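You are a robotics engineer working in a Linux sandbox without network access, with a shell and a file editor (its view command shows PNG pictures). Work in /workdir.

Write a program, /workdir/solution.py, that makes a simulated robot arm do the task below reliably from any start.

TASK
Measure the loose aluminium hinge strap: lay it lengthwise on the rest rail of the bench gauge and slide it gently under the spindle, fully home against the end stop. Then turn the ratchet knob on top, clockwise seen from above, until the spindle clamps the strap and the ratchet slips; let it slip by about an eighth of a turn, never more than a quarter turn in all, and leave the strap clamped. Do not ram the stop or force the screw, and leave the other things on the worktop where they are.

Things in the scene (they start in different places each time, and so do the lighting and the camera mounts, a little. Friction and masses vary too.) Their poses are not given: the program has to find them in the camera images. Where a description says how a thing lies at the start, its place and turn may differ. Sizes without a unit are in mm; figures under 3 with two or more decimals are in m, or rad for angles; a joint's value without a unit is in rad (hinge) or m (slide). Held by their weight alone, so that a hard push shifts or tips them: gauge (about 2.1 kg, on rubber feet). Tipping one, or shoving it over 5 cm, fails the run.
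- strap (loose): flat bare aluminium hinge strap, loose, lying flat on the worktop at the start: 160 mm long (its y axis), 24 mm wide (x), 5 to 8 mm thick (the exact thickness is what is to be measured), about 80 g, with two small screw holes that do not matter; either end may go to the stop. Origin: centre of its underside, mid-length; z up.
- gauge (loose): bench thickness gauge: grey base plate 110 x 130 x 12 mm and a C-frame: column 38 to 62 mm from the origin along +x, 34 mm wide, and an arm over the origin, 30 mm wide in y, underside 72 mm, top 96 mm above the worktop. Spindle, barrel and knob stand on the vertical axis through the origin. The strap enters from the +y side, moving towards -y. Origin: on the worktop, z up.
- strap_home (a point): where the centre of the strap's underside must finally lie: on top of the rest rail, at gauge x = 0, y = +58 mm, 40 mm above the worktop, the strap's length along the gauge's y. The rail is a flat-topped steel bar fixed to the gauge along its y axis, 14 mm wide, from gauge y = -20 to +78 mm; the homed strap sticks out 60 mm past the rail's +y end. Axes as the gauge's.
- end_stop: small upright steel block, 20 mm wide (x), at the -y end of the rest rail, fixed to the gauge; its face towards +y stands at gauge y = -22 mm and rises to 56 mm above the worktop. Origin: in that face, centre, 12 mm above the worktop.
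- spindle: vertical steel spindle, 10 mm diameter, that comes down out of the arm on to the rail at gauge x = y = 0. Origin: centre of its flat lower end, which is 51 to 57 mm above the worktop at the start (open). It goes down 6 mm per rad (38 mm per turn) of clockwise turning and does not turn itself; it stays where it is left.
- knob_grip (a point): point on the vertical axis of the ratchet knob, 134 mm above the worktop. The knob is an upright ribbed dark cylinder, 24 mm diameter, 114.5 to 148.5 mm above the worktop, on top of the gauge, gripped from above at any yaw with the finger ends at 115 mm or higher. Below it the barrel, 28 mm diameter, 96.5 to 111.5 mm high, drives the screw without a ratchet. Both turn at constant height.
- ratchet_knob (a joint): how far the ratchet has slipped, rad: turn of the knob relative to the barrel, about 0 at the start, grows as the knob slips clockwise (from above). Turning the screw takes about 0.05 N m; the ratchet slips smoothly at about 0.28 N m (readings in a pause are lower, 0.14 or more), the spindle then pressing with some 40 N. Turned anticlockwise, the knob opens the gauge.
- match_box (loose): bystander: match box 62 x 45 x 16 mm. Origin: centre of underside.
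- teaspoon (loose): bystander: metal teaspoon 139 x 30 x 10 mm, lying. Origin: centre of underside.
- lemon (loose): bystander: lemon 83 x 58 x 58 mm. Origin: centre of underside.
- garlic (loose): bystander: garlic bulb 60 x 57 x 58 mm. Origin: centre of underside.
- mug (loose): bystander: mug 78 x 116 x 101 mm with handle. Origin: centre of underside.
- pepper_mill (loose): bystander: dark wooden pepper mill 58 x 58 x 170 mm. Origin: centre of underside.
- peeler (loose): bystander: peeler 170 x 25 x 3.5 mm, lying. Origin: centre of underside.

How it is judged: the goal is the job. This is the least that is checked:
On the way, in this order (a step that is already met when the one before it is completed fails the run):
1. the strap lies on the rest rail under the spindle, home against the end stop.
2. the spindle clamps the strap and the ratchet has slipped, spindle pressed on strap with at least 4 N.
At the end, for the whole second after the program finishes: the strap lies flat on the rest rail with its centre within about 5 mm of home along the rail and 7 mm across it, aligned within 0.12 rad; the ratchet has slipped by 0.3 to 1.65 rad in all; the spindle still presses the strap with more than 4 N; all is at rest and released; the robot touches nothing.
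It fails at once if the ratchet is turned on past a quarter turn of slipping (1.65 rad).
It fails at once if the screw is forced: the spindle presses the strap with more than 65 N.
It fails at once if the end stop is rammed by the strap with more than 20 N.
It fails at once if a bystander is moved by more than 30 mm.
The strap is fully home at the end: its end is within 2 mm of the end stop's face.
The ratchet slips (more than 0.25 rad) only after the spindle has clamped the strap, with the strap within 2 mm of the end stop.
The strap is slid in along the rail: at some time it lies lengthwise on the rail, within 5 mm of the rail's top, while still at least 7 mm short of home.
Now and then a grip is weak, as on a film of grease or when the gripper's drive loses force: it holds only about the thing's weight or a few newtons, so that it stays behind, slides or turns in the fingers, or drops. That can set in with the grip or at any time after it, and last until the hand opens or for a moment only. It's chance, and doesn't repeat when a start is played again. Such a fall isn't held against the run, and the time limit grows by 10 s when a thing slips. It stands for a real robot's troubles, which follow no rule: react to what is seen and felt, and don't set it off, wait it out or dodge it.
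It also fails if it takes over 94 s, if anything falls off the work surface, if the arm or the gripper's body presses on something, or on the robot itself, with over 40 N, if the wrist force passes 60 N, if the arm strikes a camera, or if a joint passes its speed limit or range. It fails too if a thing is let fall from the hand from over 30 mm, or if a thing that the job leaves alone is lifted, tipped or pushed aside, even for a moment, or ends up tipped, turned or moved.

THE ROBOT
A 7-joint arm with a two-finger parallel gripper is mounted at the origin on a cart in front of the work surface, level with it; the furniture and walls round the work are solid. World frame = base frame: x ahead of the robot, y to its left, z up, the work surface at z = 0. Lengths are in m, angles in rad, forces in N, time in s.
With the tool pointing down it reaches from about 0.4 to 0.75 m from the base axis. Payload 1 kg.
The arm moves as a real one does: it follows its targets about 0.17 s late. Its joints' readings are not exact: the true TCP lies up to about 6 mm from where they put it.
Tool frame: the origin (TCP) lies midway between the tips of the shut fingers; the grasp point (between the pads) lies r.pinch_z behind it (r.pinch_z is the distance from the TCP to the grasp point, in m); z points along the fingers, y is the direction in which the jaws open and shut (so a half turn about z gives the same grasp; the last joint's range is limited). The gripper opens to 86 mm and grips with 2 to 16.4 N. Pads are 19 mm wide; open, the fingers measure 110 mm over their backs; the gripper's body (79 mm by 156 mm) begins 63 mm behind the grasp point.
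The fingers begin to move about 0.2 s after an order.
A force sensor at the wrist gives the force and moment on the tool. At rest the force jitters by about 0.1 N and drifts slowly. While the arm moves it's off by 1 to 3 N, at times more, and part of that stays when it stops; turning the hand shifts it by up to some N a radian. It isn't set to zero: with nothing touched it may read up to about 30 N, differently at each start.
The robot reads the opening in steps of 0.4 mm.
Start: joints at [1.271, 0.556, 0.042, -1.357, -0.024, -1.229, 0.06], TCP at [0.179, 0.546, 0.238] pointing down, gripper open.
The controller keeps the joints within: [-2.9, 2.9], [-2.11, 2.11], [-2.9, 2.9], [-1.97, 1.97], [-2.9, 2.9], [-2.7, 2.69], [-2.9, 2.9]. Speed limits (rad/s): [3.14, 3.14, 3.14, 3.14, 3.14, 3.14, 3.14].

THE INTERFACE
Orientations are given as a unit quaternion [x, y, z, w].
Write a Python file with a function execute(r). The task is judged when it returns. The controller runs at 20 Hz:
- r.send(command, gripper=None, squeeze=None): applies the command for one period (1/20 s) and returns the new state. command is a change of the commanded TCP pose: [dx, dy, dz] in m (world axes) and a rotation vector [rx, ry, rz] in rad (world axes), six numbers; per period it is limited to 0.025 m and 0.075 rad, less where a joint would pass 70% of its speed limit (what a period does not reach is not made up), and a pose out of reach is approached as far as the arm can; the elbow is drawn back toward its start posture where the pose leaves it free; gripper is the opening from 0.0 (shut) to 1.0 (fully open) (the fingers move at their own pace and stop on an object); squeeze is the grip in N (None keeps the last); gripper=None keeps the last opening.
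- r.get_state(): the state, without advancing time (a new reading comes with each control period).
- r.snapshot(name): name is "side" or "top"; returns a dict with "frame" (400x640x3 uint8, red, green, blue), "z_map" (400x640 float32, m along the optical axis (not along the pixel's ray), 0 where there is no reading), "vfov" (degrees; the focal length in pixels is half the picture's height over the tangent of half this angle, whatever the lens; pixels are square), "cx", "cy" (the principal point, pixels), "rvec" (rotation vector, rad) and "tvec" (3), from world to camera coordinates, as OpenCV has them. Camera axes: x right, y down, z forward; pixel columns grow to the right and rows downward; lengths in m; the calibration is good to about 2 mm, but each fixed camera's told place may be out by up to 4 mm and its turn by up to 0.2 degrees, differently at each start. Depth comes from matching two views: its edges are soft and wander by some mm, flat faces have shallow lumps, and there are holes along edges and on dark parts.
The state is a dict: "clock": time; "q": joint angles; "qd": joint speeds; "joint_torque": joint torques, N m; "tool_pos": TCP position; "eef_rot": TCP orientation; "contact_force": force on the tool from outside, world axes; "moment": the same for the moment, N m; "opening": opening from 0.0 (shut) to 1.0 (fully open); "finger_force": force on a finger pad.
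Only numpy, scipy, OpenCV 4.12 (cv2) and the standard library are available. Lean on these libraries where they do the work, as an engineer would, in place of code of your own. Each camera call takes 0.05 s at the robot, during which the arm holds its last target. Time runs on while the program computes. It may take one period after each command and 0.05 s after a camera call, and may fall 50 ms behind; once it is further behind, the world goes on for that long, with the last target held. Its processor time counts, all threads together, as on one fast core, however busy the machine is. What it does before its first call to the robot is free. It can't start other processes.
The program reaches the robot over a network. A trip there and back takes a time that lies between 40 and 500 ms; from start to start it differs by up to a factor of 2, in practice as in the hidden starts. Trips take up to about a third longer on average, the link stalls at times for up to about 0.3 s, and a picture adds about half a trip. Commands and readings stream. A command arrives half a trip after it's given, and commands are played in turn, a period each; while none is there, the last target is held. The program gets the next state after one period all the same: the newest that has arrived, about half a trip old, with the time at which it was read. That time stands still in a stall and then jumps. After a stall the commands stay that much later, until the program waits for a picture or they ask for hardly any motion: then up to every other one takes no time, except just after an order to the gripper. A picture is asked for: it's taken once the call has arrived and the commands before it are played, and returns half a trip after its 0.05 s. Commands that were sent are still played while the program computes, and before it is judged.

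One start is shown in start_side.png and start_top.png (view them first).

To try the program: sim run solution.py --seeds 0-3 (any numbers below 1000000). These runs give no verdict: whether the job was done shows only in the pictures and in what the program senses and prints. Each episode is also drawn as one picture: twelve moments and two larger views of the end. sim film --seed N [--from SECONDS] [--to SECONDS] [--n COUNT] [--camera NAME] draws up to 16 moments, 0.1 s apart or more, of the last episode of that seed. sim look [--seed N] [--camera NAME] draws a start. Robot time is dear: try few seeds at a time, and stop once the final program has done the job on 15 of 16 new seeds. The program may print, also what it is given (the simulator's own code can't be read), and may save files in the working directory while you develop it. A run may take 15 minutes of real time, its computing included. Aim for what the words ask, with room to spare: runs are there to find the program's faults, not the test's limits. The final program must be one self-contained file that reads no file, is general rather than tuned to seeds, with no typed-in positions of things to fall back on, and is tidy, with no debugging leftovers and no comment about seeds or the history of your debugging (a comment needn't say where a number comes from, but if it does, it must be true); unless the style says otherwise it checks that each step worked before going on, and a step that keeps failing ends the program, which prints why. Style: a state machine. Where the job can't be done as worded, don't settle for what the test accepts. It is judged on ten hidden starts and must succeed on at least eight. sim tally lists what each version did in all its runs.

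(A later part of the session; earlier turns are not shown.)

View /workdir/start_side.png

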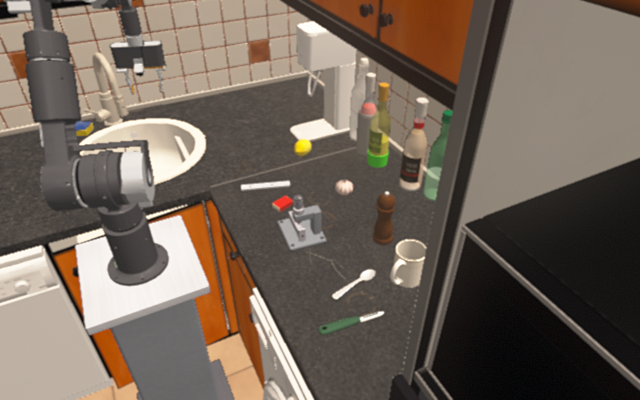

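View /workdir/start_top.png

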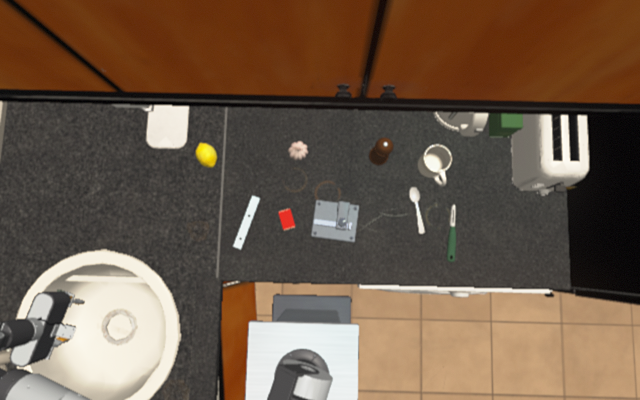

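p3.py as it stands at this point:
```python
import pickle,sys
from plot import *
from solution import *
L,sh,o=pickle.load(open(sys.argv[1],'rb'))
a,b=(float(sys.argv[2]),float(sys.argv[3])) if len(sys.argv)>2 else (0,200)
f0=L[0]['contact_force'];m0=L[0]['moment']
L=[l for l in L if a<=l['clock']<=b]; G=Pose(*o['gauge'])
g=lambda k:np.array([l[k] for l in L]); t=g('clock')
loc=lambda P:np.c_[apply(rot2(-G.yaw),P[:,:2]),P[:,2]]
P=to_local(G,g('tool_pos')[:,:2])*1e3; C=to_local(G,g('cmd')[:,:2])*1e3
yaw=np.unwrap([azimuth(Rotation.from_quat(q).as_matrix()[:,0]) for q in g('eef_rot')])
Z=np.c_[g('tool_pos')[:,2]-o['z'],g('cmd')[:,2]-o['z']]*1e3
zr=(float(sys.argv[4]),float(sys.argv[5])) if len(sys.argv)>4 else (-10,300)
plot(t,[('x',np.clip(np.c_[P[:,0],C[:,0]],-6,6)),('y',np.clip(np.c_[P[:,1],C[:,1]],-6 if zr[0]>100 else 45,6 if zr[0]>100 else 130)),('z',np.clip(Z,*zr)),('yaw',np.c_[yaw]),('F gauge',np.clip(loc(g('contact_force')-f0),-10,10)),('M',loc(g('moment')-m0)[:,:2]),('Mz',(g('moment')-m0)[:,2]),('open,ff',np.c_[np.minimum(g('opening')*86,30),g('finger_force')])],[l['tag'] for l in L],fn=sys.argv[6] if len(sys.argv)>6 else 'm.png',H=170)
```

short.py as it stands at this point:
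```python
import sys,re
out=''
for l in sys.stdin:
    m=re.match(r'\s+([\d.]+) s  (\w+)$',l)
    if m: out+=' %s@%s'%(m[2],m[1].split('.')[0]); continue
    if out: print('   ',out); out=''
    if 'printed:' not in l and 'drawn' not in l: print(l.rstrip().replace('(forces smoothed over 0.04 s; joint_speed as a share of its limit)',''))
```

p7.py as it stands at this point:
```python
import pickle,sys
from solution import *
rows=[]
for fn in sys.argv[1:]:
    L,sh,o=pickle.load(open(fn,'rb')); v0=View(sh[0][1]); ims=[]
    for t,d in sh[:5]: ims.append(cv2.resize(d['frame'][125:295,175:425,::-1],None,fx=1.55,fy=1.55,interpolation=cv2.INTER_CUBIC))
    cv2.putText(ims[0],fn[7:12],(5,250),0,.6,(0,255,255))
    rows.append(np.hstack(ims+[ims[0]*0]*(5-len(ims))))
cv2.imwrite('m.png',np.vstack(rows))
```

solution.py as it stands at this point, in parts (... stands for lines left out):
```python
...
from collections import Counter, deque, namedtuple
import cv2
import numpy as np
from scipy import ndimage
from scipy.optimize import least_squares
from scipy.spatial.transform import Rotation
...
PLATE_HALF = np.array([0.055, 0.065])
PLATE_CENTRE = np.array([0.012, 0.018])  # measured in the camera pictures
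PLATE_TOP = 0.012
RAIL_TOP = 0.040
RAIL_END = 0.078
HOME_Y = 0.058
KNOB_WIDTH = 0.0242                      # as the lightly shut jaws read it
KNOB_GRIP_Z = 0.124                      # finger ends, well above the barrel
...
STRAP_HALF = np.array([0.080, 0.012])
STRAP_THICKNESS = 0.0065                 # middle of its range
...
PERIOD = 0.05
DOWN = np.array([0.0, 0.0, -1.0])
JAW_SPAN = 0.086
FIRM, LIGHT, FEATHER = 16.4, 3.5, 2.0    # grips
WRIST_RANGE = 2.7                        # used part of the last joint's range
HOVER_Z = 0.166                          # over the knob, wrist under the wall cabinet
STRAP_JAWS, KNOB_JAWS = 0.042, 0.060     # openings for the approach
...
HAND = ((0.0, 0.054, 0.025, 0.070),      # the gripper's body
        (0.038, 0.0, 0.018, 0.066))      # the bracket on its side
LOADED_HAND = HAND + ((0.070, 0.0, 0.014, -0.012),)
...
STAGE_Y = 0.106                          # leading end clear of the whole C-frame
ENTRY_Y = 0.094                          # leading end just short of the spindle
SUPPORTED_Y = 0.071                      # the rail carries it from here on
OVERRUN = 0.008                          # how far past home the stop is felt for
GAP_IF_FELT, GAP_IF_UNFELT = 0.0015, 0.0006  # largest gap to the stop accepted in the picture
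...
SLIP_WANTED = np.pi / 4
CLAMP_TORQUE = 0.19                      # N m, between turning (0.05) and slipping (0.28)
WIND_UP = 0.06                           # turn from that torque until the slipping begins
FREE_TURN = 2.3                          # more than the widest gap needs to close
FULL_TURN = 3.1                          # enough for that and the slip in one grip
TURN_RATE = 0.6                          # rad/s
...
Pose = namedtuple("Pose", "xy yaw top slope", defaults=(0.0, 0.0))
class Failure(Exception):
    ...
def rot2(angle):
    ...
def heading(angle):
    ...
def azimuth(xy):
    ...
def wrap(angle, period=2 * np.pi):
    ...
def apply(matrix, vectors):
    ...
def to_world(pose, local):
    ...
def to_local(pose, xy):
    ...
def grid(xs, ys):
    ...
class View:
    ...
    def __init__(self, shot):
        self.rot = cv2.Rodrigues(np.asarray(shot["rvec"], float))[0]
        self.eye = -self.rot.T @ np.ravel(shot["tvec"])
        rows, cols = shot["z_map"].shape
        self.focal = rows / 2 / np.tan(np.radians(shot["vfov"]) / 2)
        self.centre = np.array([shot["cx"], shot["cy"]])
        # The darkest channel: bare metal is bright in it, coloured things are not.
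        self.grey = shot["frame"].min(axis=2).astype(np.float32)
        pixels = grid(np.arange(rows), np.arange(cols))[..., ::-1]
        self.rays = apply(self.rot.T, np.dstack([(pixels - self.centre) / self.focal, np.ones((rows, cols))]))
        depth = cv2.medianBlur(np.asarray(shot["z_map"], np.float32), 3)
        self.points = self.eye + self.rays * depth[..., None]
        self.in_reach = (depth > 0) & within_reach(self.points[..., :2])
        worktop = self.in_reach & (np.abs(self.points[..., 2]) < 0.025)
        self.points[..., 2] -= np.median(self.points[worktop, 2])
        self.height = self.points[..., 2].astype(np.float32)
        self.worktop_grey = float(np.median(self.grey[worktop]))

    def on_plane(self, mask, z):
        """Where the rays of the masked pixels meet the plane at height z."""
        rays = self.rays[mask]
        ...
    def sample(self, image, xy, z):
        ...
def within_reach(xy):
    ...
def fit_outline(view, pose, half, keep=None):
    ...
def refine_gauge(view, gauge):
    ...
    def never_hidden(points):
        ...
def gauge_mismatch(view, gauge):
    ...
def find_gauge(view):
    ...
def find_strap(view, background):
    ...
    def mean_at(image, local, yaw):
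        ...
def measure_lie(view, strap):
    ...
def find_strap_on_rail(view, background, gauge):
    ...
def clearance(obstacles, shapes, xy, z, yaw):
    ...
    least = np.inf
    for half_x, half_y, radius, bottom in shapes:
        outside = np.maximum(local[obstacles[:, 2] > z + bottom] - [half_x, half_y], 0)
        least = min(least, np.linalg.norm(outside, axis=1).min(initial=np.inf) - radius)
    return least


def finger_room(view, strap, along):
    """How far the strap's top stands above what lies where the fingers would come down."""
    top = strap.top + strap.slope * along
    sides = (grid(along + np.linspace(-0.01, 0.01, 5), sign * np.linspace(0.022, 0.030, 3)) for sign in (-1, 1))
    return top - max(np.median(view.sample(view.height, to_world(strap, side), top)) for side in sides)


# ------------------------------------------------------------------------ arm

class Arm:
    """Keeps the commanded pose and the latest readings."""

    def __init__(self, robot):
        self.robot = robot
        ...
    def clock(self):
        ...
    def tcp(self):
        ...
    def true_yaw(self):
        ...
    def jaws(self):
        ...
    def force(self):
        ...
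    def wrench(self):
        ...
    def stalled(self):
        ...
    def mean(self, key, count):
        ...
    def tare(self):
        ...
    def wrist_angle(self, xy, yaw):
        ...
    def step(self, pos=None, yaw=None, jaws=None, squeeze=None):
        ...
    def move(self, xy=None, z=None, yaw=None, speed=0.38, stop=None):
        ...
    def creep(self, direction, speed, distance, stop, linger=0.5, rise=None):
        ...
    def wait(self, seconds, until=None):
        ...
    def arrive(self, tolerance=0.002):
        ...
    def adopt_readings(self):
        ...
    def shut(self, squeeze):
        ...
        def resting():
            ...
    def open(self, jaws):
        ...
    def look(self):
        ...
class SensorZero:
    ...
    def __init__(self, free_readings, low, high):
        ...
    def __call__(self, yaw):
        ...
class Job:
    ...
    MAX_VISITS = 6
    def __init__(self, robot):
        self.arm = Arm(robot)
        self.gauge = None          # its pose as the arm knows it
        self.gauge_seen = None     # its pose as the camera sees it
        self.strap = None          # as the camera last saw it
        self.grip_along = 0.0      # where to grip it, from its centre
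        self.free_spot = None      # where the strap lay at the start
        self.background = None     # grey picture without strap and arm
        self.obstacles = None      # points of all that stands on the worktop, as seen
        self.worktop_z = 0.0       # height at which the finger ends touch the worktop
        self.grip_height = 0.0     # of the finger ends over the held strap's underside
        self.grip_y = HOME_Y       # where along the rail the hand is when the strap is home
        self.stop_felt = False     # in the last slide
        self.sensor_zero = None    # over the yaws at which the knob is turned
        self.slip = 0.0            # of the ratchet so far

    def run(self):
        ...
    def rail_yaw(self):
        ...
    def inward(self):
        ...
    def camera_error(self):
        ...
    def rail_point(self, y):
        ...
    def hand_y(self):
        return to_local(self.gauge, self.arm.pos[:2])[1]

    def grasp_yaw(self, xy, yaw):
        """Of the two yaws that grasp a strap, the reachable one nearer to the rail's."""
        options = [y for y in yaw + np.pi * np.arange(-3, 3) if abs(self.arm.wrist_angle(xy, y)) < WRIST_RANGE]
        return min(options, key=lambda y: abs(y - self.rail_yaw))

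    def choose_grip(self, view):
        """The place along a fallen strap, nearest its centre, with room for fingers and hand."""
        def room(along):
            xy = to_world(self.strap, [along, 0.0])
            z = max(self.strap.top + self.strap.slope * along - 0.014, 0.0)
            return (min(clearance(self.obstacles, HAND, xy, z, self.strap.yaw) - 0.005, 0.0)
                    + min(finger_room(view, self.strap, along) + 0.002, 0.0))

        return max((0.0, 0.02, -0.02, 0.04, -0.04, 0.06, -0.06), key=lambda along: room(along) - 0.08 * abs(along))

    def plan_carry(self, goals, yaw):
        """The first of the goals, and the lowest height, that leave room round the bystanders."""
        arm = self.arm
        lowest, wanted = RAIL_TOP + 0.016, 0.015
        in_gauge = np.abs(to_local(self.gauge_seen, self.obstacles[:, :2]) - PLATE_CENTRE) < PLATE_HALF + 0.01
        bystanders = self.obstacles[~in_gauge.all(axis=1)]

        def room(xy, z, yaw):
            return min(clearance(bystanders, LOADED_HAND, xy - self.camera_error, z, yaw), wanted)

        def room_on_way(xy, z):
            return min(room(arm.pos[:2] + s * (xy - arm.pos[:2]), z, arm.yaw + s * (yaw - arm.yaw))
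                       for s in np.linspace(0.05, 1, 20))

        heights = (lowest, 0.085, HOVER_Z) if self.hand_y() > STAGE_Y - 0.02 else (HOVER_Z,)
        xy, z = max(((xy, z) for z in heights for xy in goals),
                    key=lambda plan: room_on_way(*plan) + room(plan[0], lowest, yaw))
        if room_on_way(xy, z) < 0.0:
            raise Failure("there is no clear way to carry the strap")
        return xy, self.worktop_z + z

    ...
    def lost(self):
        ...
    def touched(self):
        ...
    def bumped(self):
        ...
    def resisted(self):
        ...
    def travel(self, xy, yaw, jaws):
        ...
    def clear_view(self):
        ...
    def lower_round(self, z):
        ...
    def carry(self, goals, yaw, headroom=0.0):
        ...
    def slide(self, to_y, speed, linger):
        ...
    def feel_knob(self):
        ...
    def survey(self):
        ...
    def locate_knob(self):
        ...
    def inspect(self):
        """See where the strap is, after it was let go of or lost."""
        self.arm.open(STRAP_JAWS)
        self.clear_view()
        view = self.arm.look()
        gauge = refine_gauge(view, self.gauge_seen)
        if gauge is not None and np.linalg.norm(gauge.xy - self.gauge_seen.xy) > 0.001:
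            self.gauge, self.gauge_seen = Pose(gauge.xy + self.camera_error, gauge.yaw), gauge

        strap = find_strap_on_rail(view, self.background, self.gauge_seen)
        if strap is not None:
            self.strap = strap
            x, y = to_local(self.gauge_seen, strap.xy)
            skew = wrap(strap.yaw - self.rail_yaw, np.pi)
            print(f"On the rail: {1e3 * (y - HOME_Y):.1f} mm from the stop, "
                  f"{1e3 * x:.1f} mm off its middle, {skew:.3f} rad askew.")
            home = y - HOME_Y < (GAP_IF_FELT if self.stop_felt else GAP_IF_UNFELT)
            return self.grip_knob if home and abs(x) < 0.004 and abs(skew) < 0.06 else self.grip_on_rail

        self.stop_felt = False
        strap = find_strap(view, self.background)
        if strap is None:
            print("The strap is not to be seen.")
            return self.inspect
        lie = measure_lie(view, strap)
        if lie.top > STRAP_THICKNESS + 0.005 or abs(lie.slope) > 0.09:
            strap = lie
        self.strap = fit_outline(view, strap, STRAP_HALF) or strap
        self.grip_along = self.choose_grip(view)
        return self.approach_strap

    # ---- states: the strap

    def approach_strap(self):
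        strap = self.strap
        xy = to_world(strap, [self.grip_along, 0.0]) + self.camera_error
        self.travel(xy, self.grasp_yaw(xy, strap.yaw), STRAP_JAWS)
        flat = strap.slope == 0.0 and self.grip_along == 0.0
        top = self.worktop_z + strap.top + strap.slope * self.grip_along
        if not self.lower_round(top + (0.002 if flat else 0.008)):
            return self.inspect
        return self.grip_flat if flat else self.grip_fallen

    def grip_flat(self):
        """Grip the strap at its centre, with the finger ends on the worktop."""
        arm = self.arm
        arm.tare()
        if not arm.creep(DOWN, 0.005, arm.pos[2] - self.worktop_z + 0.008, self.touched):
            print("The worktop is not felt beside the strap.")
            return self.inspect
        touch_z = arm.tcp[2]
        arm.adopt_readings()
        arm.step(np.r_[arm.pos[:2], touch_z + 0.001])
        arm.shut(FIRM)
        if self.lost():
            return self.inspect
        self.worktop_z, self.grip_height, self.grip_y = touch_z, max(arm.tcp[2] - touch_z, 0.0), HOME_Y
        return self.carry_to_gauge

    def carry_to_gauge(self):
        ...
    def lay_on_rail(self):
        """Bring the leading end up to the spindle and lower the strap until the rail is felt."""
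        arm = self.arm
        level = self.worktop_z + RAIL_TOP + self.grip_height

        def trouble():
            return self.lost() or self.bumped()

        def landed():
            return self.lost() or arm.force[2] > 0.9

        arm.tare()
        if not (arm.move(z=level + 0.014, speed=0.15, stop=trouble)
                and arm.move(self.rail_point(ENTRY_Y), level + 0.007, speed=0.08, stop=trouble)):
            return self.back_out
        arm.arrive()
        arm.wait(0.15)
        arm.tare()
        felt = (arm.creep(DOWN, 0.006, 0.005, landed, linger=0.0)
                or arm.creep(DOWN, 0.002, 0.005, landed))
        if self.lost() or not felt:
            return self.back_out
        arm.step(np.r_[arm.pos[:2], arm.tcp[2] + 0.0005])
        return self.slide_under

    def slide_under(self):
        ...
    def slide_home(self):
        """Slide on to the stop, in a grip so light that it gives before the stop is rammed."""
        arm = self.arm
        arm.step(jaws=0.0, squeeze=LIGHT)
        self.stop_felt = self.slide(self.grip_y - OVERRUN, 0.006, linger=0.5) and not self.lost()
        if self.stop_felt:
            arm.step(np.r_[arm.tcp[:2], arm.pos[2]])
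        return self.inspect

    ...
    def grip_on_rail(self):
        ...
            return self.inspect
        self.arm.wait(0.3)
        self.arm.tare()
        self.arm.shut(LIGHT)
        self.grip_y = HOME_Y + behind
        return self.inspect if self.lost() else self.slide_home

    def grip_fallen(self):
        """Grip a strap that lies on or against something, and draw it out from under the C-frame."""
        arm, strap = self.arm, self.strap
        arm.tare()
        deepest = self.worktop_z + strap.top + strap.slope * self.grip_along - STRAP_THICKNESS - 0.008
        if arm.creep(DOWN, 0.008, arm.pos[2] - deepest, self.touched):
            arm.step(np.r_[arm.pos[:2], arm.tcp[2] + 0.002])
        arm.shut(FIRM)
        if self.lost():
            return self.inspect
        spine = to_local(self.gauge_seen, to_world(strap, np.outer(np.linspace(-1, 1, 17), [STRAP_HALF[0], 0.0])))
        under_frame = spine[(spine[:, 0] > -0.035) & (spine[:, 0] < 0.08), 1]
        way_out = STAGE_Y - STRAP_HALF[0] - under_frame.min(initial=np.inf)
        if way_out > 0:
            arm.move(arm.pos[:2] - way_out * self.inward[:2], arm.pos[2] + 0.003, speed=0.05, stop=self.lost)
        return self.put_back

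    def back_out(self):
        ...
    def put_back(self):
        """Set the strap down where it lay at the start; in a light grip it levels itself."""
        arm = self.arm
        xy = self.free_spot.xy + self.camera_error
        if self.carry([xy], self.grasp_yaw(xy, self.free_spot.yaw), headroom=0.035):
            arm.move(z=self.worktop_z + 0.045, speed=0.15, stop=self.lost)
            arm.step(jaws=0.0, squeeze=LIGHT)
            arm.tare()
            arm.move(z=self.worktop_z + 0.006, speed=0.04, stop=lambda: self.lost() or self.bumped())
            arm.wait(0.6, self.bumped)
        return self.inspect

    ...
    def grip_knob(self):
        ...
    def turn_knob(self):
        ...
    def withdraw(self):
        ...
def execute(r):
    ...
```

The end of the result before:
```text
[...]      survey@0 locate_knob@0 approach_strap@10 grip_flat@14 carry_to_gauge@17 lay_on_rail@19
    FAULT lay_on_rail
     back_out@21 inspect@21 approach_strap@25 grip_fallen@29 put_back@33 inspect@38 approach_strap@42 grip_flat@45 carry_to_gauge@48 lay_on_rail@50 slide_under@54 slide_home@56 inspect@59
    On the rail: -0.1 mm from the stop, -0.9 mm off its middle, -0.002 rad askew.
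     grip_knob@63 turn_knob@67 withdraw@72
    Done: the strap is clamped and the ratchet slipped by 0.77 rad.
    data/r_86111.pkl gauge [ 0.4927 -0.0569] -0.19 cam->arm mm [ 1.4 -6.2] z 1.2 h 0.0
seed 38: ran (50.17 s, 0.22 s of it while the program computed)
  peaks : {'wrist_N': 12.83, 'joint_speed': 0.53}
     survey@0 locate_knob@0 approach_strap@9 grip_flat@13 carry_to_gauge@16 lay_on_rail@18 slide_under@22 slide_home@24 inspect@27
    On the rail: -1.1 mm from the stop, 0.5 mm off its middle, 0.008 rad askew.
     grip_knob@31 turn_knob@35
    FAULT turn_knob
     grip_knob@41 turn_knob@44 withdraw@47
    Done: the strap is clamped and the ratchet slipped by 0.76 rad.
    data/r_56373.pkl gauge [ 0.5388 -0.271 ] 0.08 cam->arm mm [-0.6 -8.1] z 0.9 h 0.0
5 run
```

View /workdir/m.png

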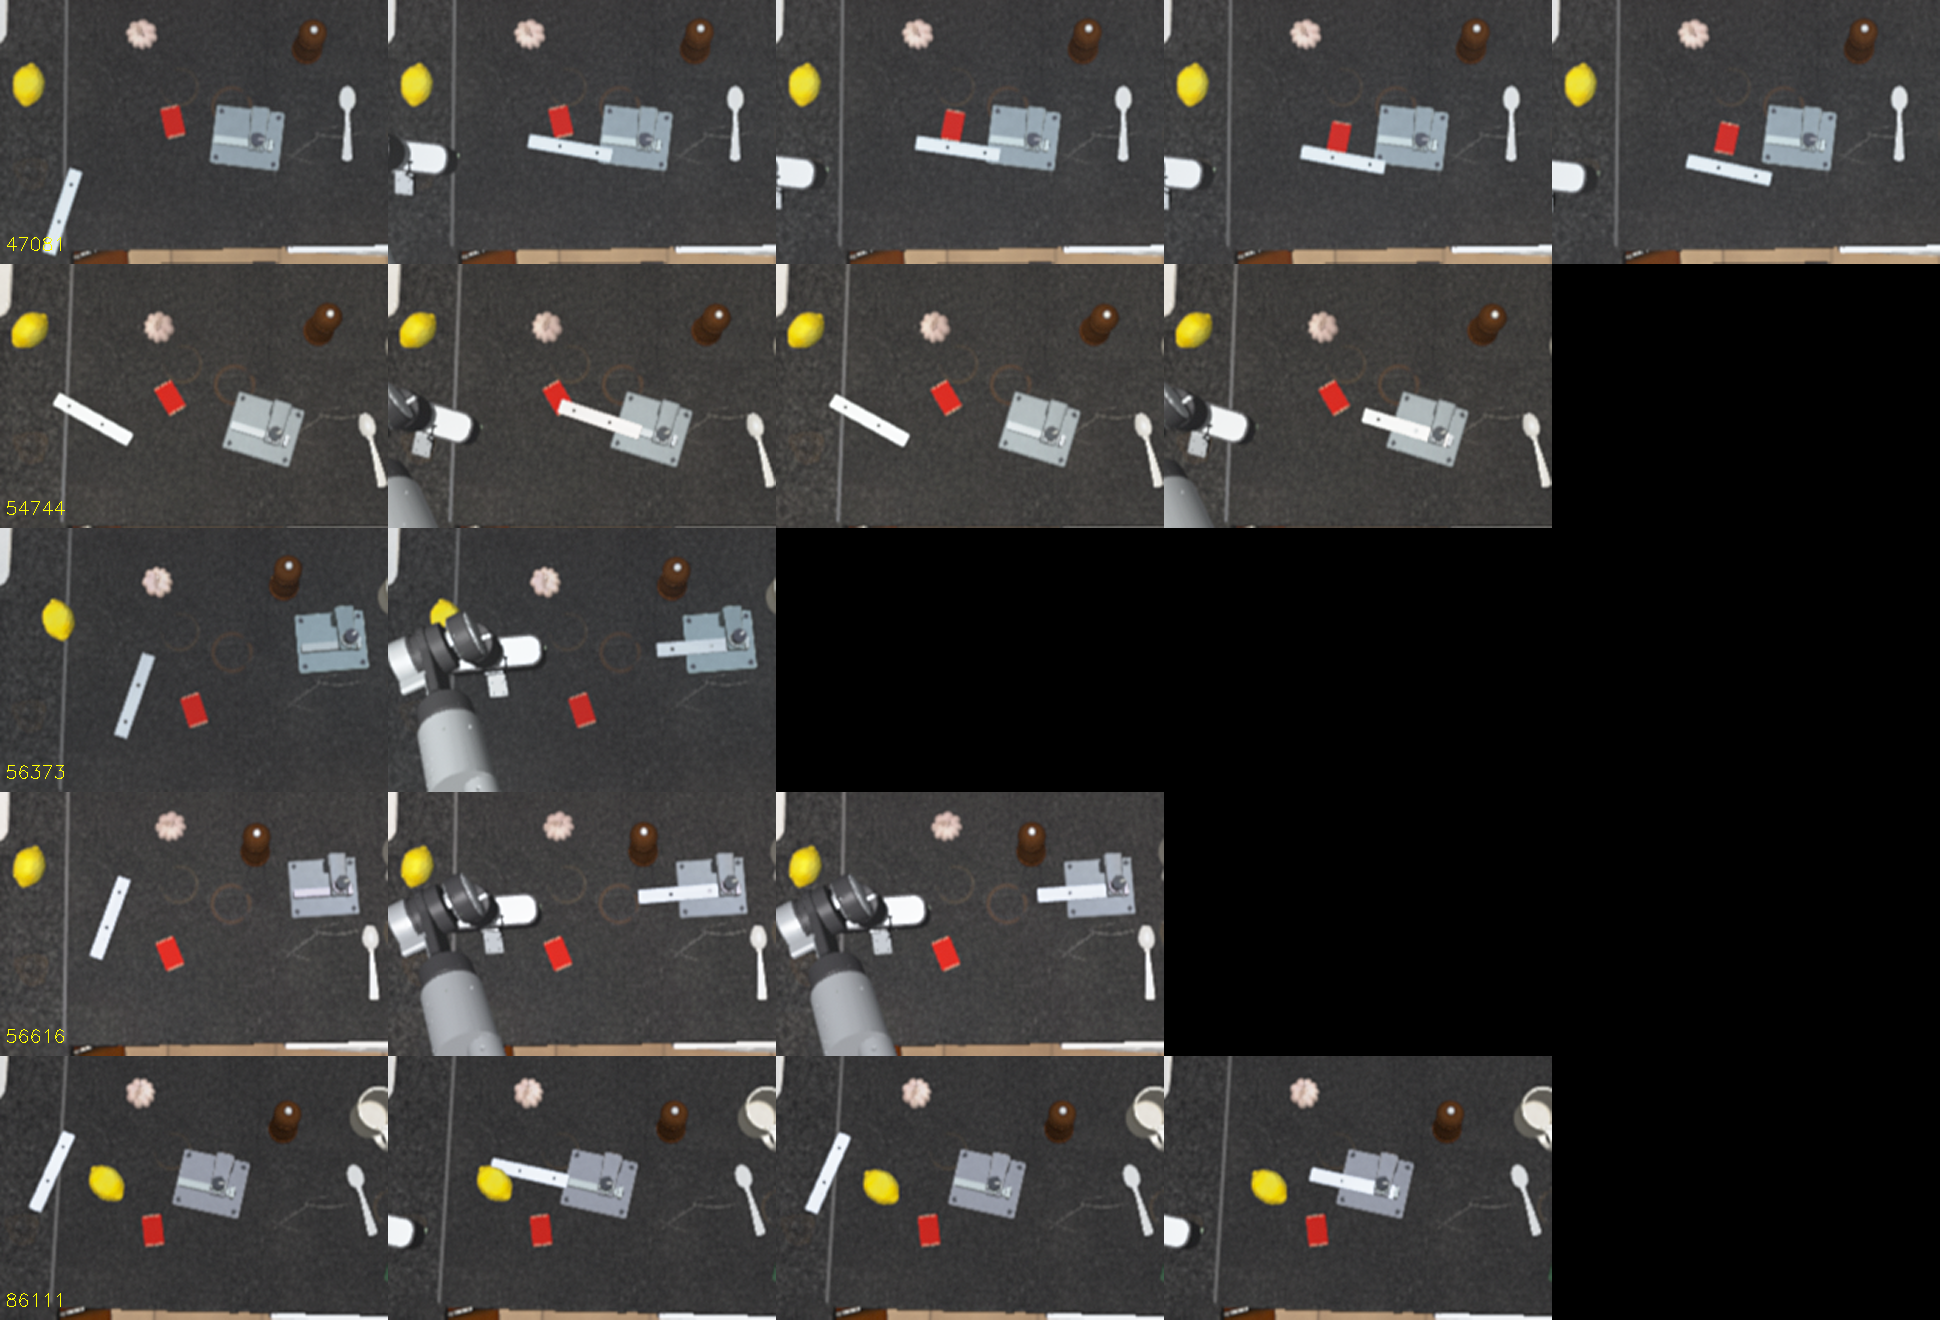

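```bash
cd /workdir; python3 - <<'E'
s=open('solution.py').read()
def rep(a,b):
    global s
    assert s.count(a)==1,(s.count(a),a); s=s.replace(a,b)
rep("""        self.worktop_grey = float(np.median(self.grey[worktop]))
""","""        self.worktop_grey = float(np.median(self.grey[worktop]))
        # Things are told from the worktop by colour, which has sharper edges than depth.
        contrast = np.abs(shot["frame"] - np.median(shot["frame"][worktop], axis=0).astype(np.float32)).max(axis=2)
        self.things = cv2.morphologyEx((contrast > 30).astype(np.float32), cv2.MORPH_OPEN, np.ones((3, 3), np.uint8))
""")
a=s.index("def finger_room("); b=s.index("# ------------------------------------------------------------------------ arm")
s=s[:a]+'''def finger_hindrance(view, strap, along):
    """How much is in the fingers' way at a place along the strap, as a length; 0 over bare worktop."""
    across = np.linspace(0.019, 0.034, 6)
    cells = to_world(strap, grid(along + np.linspace(-0.015, 0.015, 11), np.r_[-across, across]))
    taken = view.sample(view.things, cells, PLATE_TOP) > 0.5
    if not taken.any():
        return 0.0
    highest = max(view.sample(view.height, cells, PLATE_TOP)[taken].max(), PLATE_TOP)
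    return max(highest + 0.005 - strap.top - strap.slope * along, 0.0) + 0.02 * taken.mean()


'''+s[b:]
a=s.index("    def choose_grip("); b=s.index("    def plan_carry(")
s=s[:a]+'''    def rank_grips(self, view):
        """Places along a fallen strap, best first: room for fingers and hand, and near its centre."""
        def cost(along):
            xy = to_world(self.strap, [along, 0.0])
            z = max(self.strap.top + self.strap.slope * along - 0.014, 0.0)
            return (max(0.005 - clearance(self.obstacles, HAND, xy, z, self.strap.yaw), 0.0)
                    + finger_hindrance(view, self.strap, along) + 0.04 * abs(along))

        return sorted(0.015 * np.arange(-4, 5), key=cost)[:3]

'''+s[b:]
rep("        self.grip_along = 0.0      # where to grip it, from its centre\n","        self.grips = [0.0]         # places along it still to be tried, from its centre\n        self.off_centre = 0.0      # of the hand from the held strap's centre, along the tool's x\n")
rep("        self.grip_along = self.choose_grip(view)\n","        self.grips = self.rank_grips(view)\n")
a=s.index("    def approach_strap("); b=s.index("    def grip_flat(")
s=s[:a]+'''    def approach_strap(self):
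        strap, along = self.strap, self.grips[0]
        xy = to_world(strap, [along, 0.0]) + self.camera_error
        yaw = self.grasp_yaw(xy, strap.yaw)
        self.off_centre = along * np.cos(yaw - strap.yaw)
        self.travel(xy, yaw, STRAP_JAWS)
        flat = strap.slope == 0.0 and along == 0.0
        if not self.lower_round(self.worktop_z + strap.top + strap.slope * along + (0.002 if flat else 0.008)):
            return self.next_grip
        return self.grip_flat if flat else self.grip_fallen

'''+s[b:]
a=s.index("    def grip_fallen("); b=s.index("        spine =")
s=s[:a]+'''    def next_grip(self):
        """Something is in the fingers' way here: try another place on the strap."""
        self.grips = self.grips[1:]
        return self.approach_strap if self.grips else self.inspect

    def grip_fallen(self):
        """Grip a strap that lies on or against something, and draw it out from under the C-frame."""
        arm, strap = self.arm, self.strap
        top = self.worktop_z + strap.top + strap.slope * self.grips[0]
        arm.tare()
        if arm.creep(DOWN, 0.007, arm.pos[2] - top + STRAP_THICKNESS + 0.006, self.touched):
            if arm.tcp[2] > top - 0.003:
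                return self.next_grip
            arm.step(np.r_[arm.pos[:2], arm.tcp[2] + 0.0015])
            arm.wait(0.8, lambda: arm.state["finger_force"] < 0.5)
        arm.shut(FIRM)
        if self.lost():
            return self.inspect
'''+s[b:]
rep("""        xy = self.free_spot.xy + self.camera_error
        if self.carry([xy], self.grasp_yaw(xy, self.free_spot.yaw), headroom=0.035):""","""        yaw = self.grasp_yaw(self.free_spot.xy, self.free_spot.yaw)
        xy = self.free_spot.xy + self.camera_error + self.off_centre * heading(yaw)
        if self.carry([xy], yaw, headroom=0.035):""")
open('solution.py','w').write(s)
E
cat > t5.py <<'E'
from solution import *
import pickle,sys
np.set_printoptions(precision=3,suppress=True)
class R:
    def get_state(s): return L[0]
    def snapshot(s,n): return s.d
    def send(s,*a,**k): return L[0]
ims=[]
for fn in sys.argv[1:]:
    L,sh,o=pickle.load(open(fn,'rb')); r=R(); j=Job(r); r.d=sh[0][1]; j.survey(); j.clear_view=lambda:0; j.arm.open=lambda x:0
    for t,d in sh[:-1]:
        r.d=d; n=j.inspect(); s=j.strap; print(fn,n.__name__,'top %.3f slope %.2f'%s[2:],np.array(j.grips))
        v=View(d); im=v.sample(d['frame'],to_world(s,grid(np.arange(-.1,.1,.0008),np.arange(-.06,.06,.0008))),.012)[...,::-1].copy()
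        a=int((j.grips[0]+.1)/.0008)
        for c in (75-32,75+32): cv2.rectangle(im,(c-6,a-12),(c+6,a+12),(0,255,0))
        ims.append(im)
cv2.imwrite('m2.png',np.hstack(ims))
E
python3 t5.py data/r_47081.pkl data/r_54744.pkl data/r_86111.pkl; python3 p3.py data/r_47081.pkl 54 68 -2 55 m.png
```

View /workdir/m2.png

View /workdir/m.png

```text
data/r_47081.pkl approach_strap top 0.006 slope 0.00 [ 0.    -0.015  0.015]
data/r_47081.pkl approach_strap top 0.012 slope -0.09 [-0.03   0.06  -0.015]
data/r_47081.pkl approach_strap top 0.012 slope -0.09 [-0.03   0.06  -0.015]
data/r_47081.pkl approach_strap top 0.012 slope -0.14 [-0.03   0.06  -0.045]
data/r_47081.pkl approach_strap top 0.006 slope 0.00 [-0.03   0.06  -0.015]
data/r_47081.pkl approach_strap top 0.006 slope 0.00 [ 0.    -0.015  0.015]
data/r_54744.pkl approach_strap top 0.006 slope 0.00 [ 0.    -0.015  0.015]
data/r_54744.pkl approach_strap top 0.036 slope -0.18 [0.    0.015 0.03 ]
data/r_54744.pkl approach_strap top 0.006 slope 0.00 [ 0.    -0.015  0.015]
data/r_86111.pkl approach_strap top 0.006 slope 0.00 [-0.03   0.03  -0.045]
data/r_86111.pkl approach_strap top 0.026 slope -0.31 [ 0.    -0.015 -0.03 ]
data/r_86111.pkl approach_strap top 0.006 slope 0.00 [-0.015 -0.03   0.03 ]
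```

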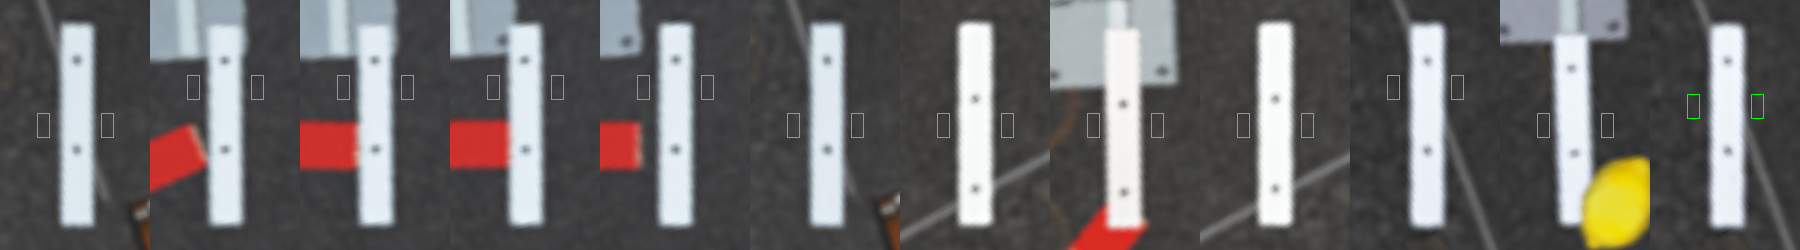

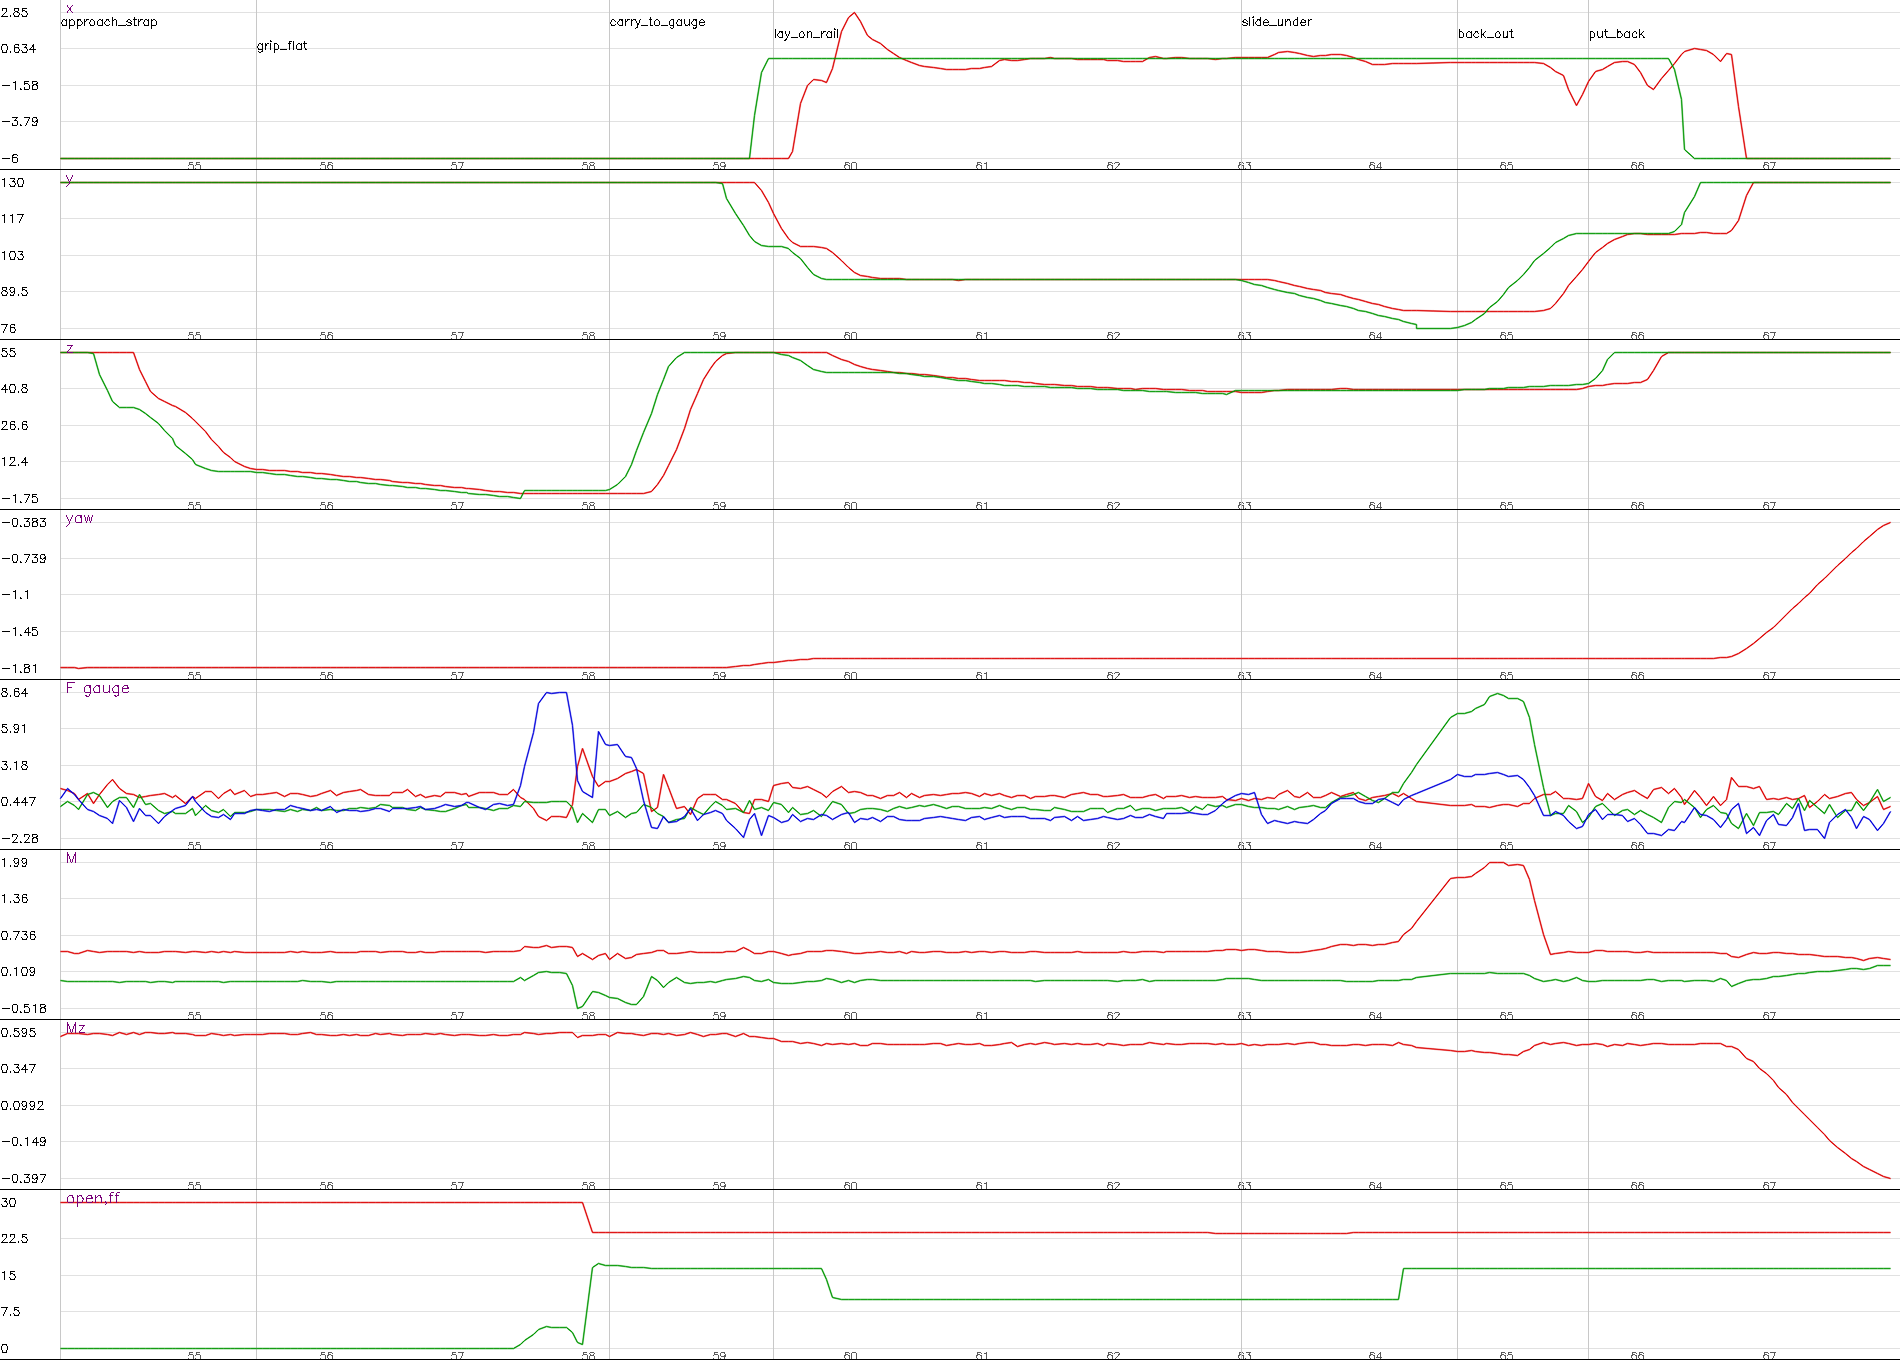

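```bash
cd /workdir; python3 - <<'E'
s=open('solution.py').read()
def rep(a,b):
    global s
    assert s.count(a)==1,(s.count(a),a); s=s.replace(a,b)
rep("(contrast > 30)","(contrast > 45)")
rep("""        self.grips = self.rank_grips(view)
""","""        at_free_spot = self.strap.slope == 0.0 and np.linalg.norm(self.strap.xy - self.free_spot.xy) < 0.015
        self.grips = [0.0] if at_free_spot else self.rank_grips(view)
""")
rep('''"""Bring the leading end up to the spindle and lower the strap until the rail is felt."""''',
'''"""Bring the leading end up to the spindle and lower the strap on to the rail.

        It stops as the rail is felt, and at the rail's height at the latest: the grip
        is still beyond the rail's end, so pressing on would tip the leading end up.
        """''')
rep("""        felt = (arm.creep(DOWN, 0.006, 0.005, landed, linger=0.0)
                or arm.creep(DOWN, 0.002, 0.005, landed))
        if self.lost() or not felt:
            return self.back_out
        arm.step(np.r_[arm.pos[:2], arm.tcp[2] + 0.0005])
""","""        if not arm.creep(DOWN, 0.006, arm.pos[2] - level - 0.002, landed, linger=0.0):
            arm.creep(DOWN, 0.002, arm.pos[2] - level + 0.0004, landed)
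        if self.lost():
            return self.inspect
        arm.step(np.r_[arm.pos[:2], max(arm.tcp[2], level) + 0.0003])
""")
rep('''"""Slide on to the stop, in a grip so light that it gives before the stop is rammed."""
        arm = self.arm
        arm.step(jaws=0.0, squeeze=LIGHT)''','''"""Bear on the rail and slide to the stop, in a grip that gives before the stop is rammed."""
        arm = self.arm
        arm.step(arm.pos + 0.001 * DOWN, jaws=0.0, squeeze=LIGHT)''')
open('solution.py','w').write(s)
E
python3 t5.py data/r_47081.pkl data/r_86111.pkl; rm data/r_*; cat solution.py harness.py faults.py > devf.py; sim run devf.py --seeds 13,10,29,4,2 | python3 short.py; python3 p7.py data/r_*
```

View /workdir/m.png

```text
data/r_47081.pkl approach_strap top 0.006 slope 0.00 [0.]
data/r_47081.pkl approach_strap top 0.012 slope -0.09 [-0.03   0.06  -0.015]
data/r_47081.pkl approach_strap top 0.012 slope -0.09 [-0.03   0.06  -0.015]
data/r_47081.pkl approach_strap top 0.012 slope -0.14 [-0.03   0.06  -0.045]
data/r_47081.pkl approach_strap top 0.006 slope 0.00 [-0.03   0.06  -0.015]
data/r_47081.pkl approach_strap top 0.006 slope 0.00 [0.]
data/r_86111.pkl approach_strap top 0.006 slope 0.00 [0.]
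data/r_86111.pkl approach_strap top 0.026 slope -0.31 [ 0.    -0.015 -0.03 ]
data/r_86111.pkl approach_strap top 0.006 slope 0.00 [0.]
seed 13: ran (71.23 s, 0.4 s of it while the program computed)
  peaks : {'wrist_N': 13.37, 'joint_speed': 0.54}
     survey@0 locate_knob@0 approach_strap@9 grip_flat@13 carry_to_gauge@16 lay_on_rail@18
    FAULT lay_on_rail
     inspect@20 approach_strap@24 grip_fallen@28 put_back@32 inspect@37 approach_strap@40 grip_flat@43 carry_to_gauge@45 lay_on_rail@48 slide_under@51 slide_home@53 inspect@56
    On the rail: 0.3 mm from the stop, 0.2 mm off its middle, 0.009 rad askew.
     grip_knob@59 turn_knob@63 withdraw@68
    Done: the strap is clamped and the ratchet slipped by 0.77 rad.
    data/r_47081.pkl gauge [ 0.456  -0.1079] -0.14 cam->arm mm [-5.3 -5.5] z 1.0 h 0.0
seed 10: ran (57.05 s, 0.36 s of it while the program computed)
  peaks : {'wrist_N': 15.34, 'joint_speed': 0.54}
     survey@0 locate_knob@0 approach_strap@10 grip_flat@14 carry_to_gauge@17
    FAULT carry_to_gauge
     lay_on_rail@19 back_out@19 inspect@19 approach_strap@23 grip_flat@27 carry_to_gauge@30 lay_on_rail@31 slide_under@35 slide_home@37 inspect@40
    On the rail: -0.1 mm from the stop, -0.5 mm off its middle, 0.005 rad askew.
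     grip_knob@44 turn_knob@48 withdraw@53
    Done: the strap is clamped and the ratchet slipped by 0.75 rad.
    data/r_71802.pkl gauge [ 0.487  -0.1349] -0.21 cam->arm mm [ 0.6 -5.7] z 1.2 h 0.0
seed 29: ran (73.7 s, 0.46 s of it while the program computed)
  peaks : {'wrist_N': 16.88, 'joint_speed': 0.57}
     survey@0 locate_knob@0 approach_strap@9 grip_flat@13 carry_to_gauge@17
    FAULT carry_to_gauge
     lay_on_rail@18 inspect@19 approach_strap@23 grip_fallen@27 put_back@32 inspect@36 approach_strap@39 grip_flat@43 carry_to_gauge@46 lay_on_rail@48 slide_under@51 slide_home@53 inspect@56
    On the rail: -0.3 mm from the stop, -1.2 mm off its middle, 0.008 rad askew.
     grip_knob@60 turn_knob@64 withdraw@70
    Done: the strap is clamped and the ratchet slipped by 0.74 rad.
    data/r_63504.pkl gauge [ 0.4062 -0.1454] -0.14 cam->arm mm [ 2.5 -5.4] z 1.2 h 0.0
seed 4: ran (73.36 s, 1.05 s of it while the program computed)
  peaks : {'wrist_N': 14.71, 'joint_speed': 0.54}
     survey@0 locate_knob@1 approach_strap@11 grip_flat@15 carry_to_gauge@18
    FAULT carry_to_gauge
     lay_on_rail@20 back_out@20 inspect@20 approach_strap@24 grip_fallen@28 put_back@32 inspect@37 approach_strap@40 grip_flat@43 carry_to_gauge@46 lay_on_rail@48 slide_under@52 slide_home@54 inspect@57
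    On the rail: -0.8 mm from the stop, -0.7 mm off its middle, 0.003 rad askew.
     grip_knob@61 turn_knob@65 withdraw@70
    Done: the strap is clamped and the ratchet slipped by 0.78 rad.
    data/r_55847.pkl gauge [ 0.4862 -0.1792] -0.25 cam->arm mm [ 3.7 -7.7] z 1.0 h 0.0
seed 2: ran (77.99 s, 0.46 s of it while the program computed)
  peaks : {'wrist_N': 11.55, 'joint_speed': 0.54}
     survey@0 locate_knob@0 approach_strap@10 grip_flat@14 carry_to_gauge@17 lay_on_rail@19 slide_under@22
    FAULT slide_under
     back_out@23 inspect@23 approach_strap@27 grip_fallen@31 put_back@35 inspect@40 approach_strap@44 grip_flat@47 carry_to_gauge@50 lay_on_rail@52 slide_under@56 slide_home@58 inspect@61
    On the rail: -0.8 mm from the stop, 0.3 mm off its middle, 0.007 rad askew.
     grip_knob@65 turn_knob@69 withdraw@75
    Done: the strap is clamped and the ratchet slipped by 0.78 rad.
    data/r_49184.pkl gauge [ 0.384  -0.2691] -0.25 cam->arm mm [-3.6 -5.8] z 1.1 h 0.0
5 run
```

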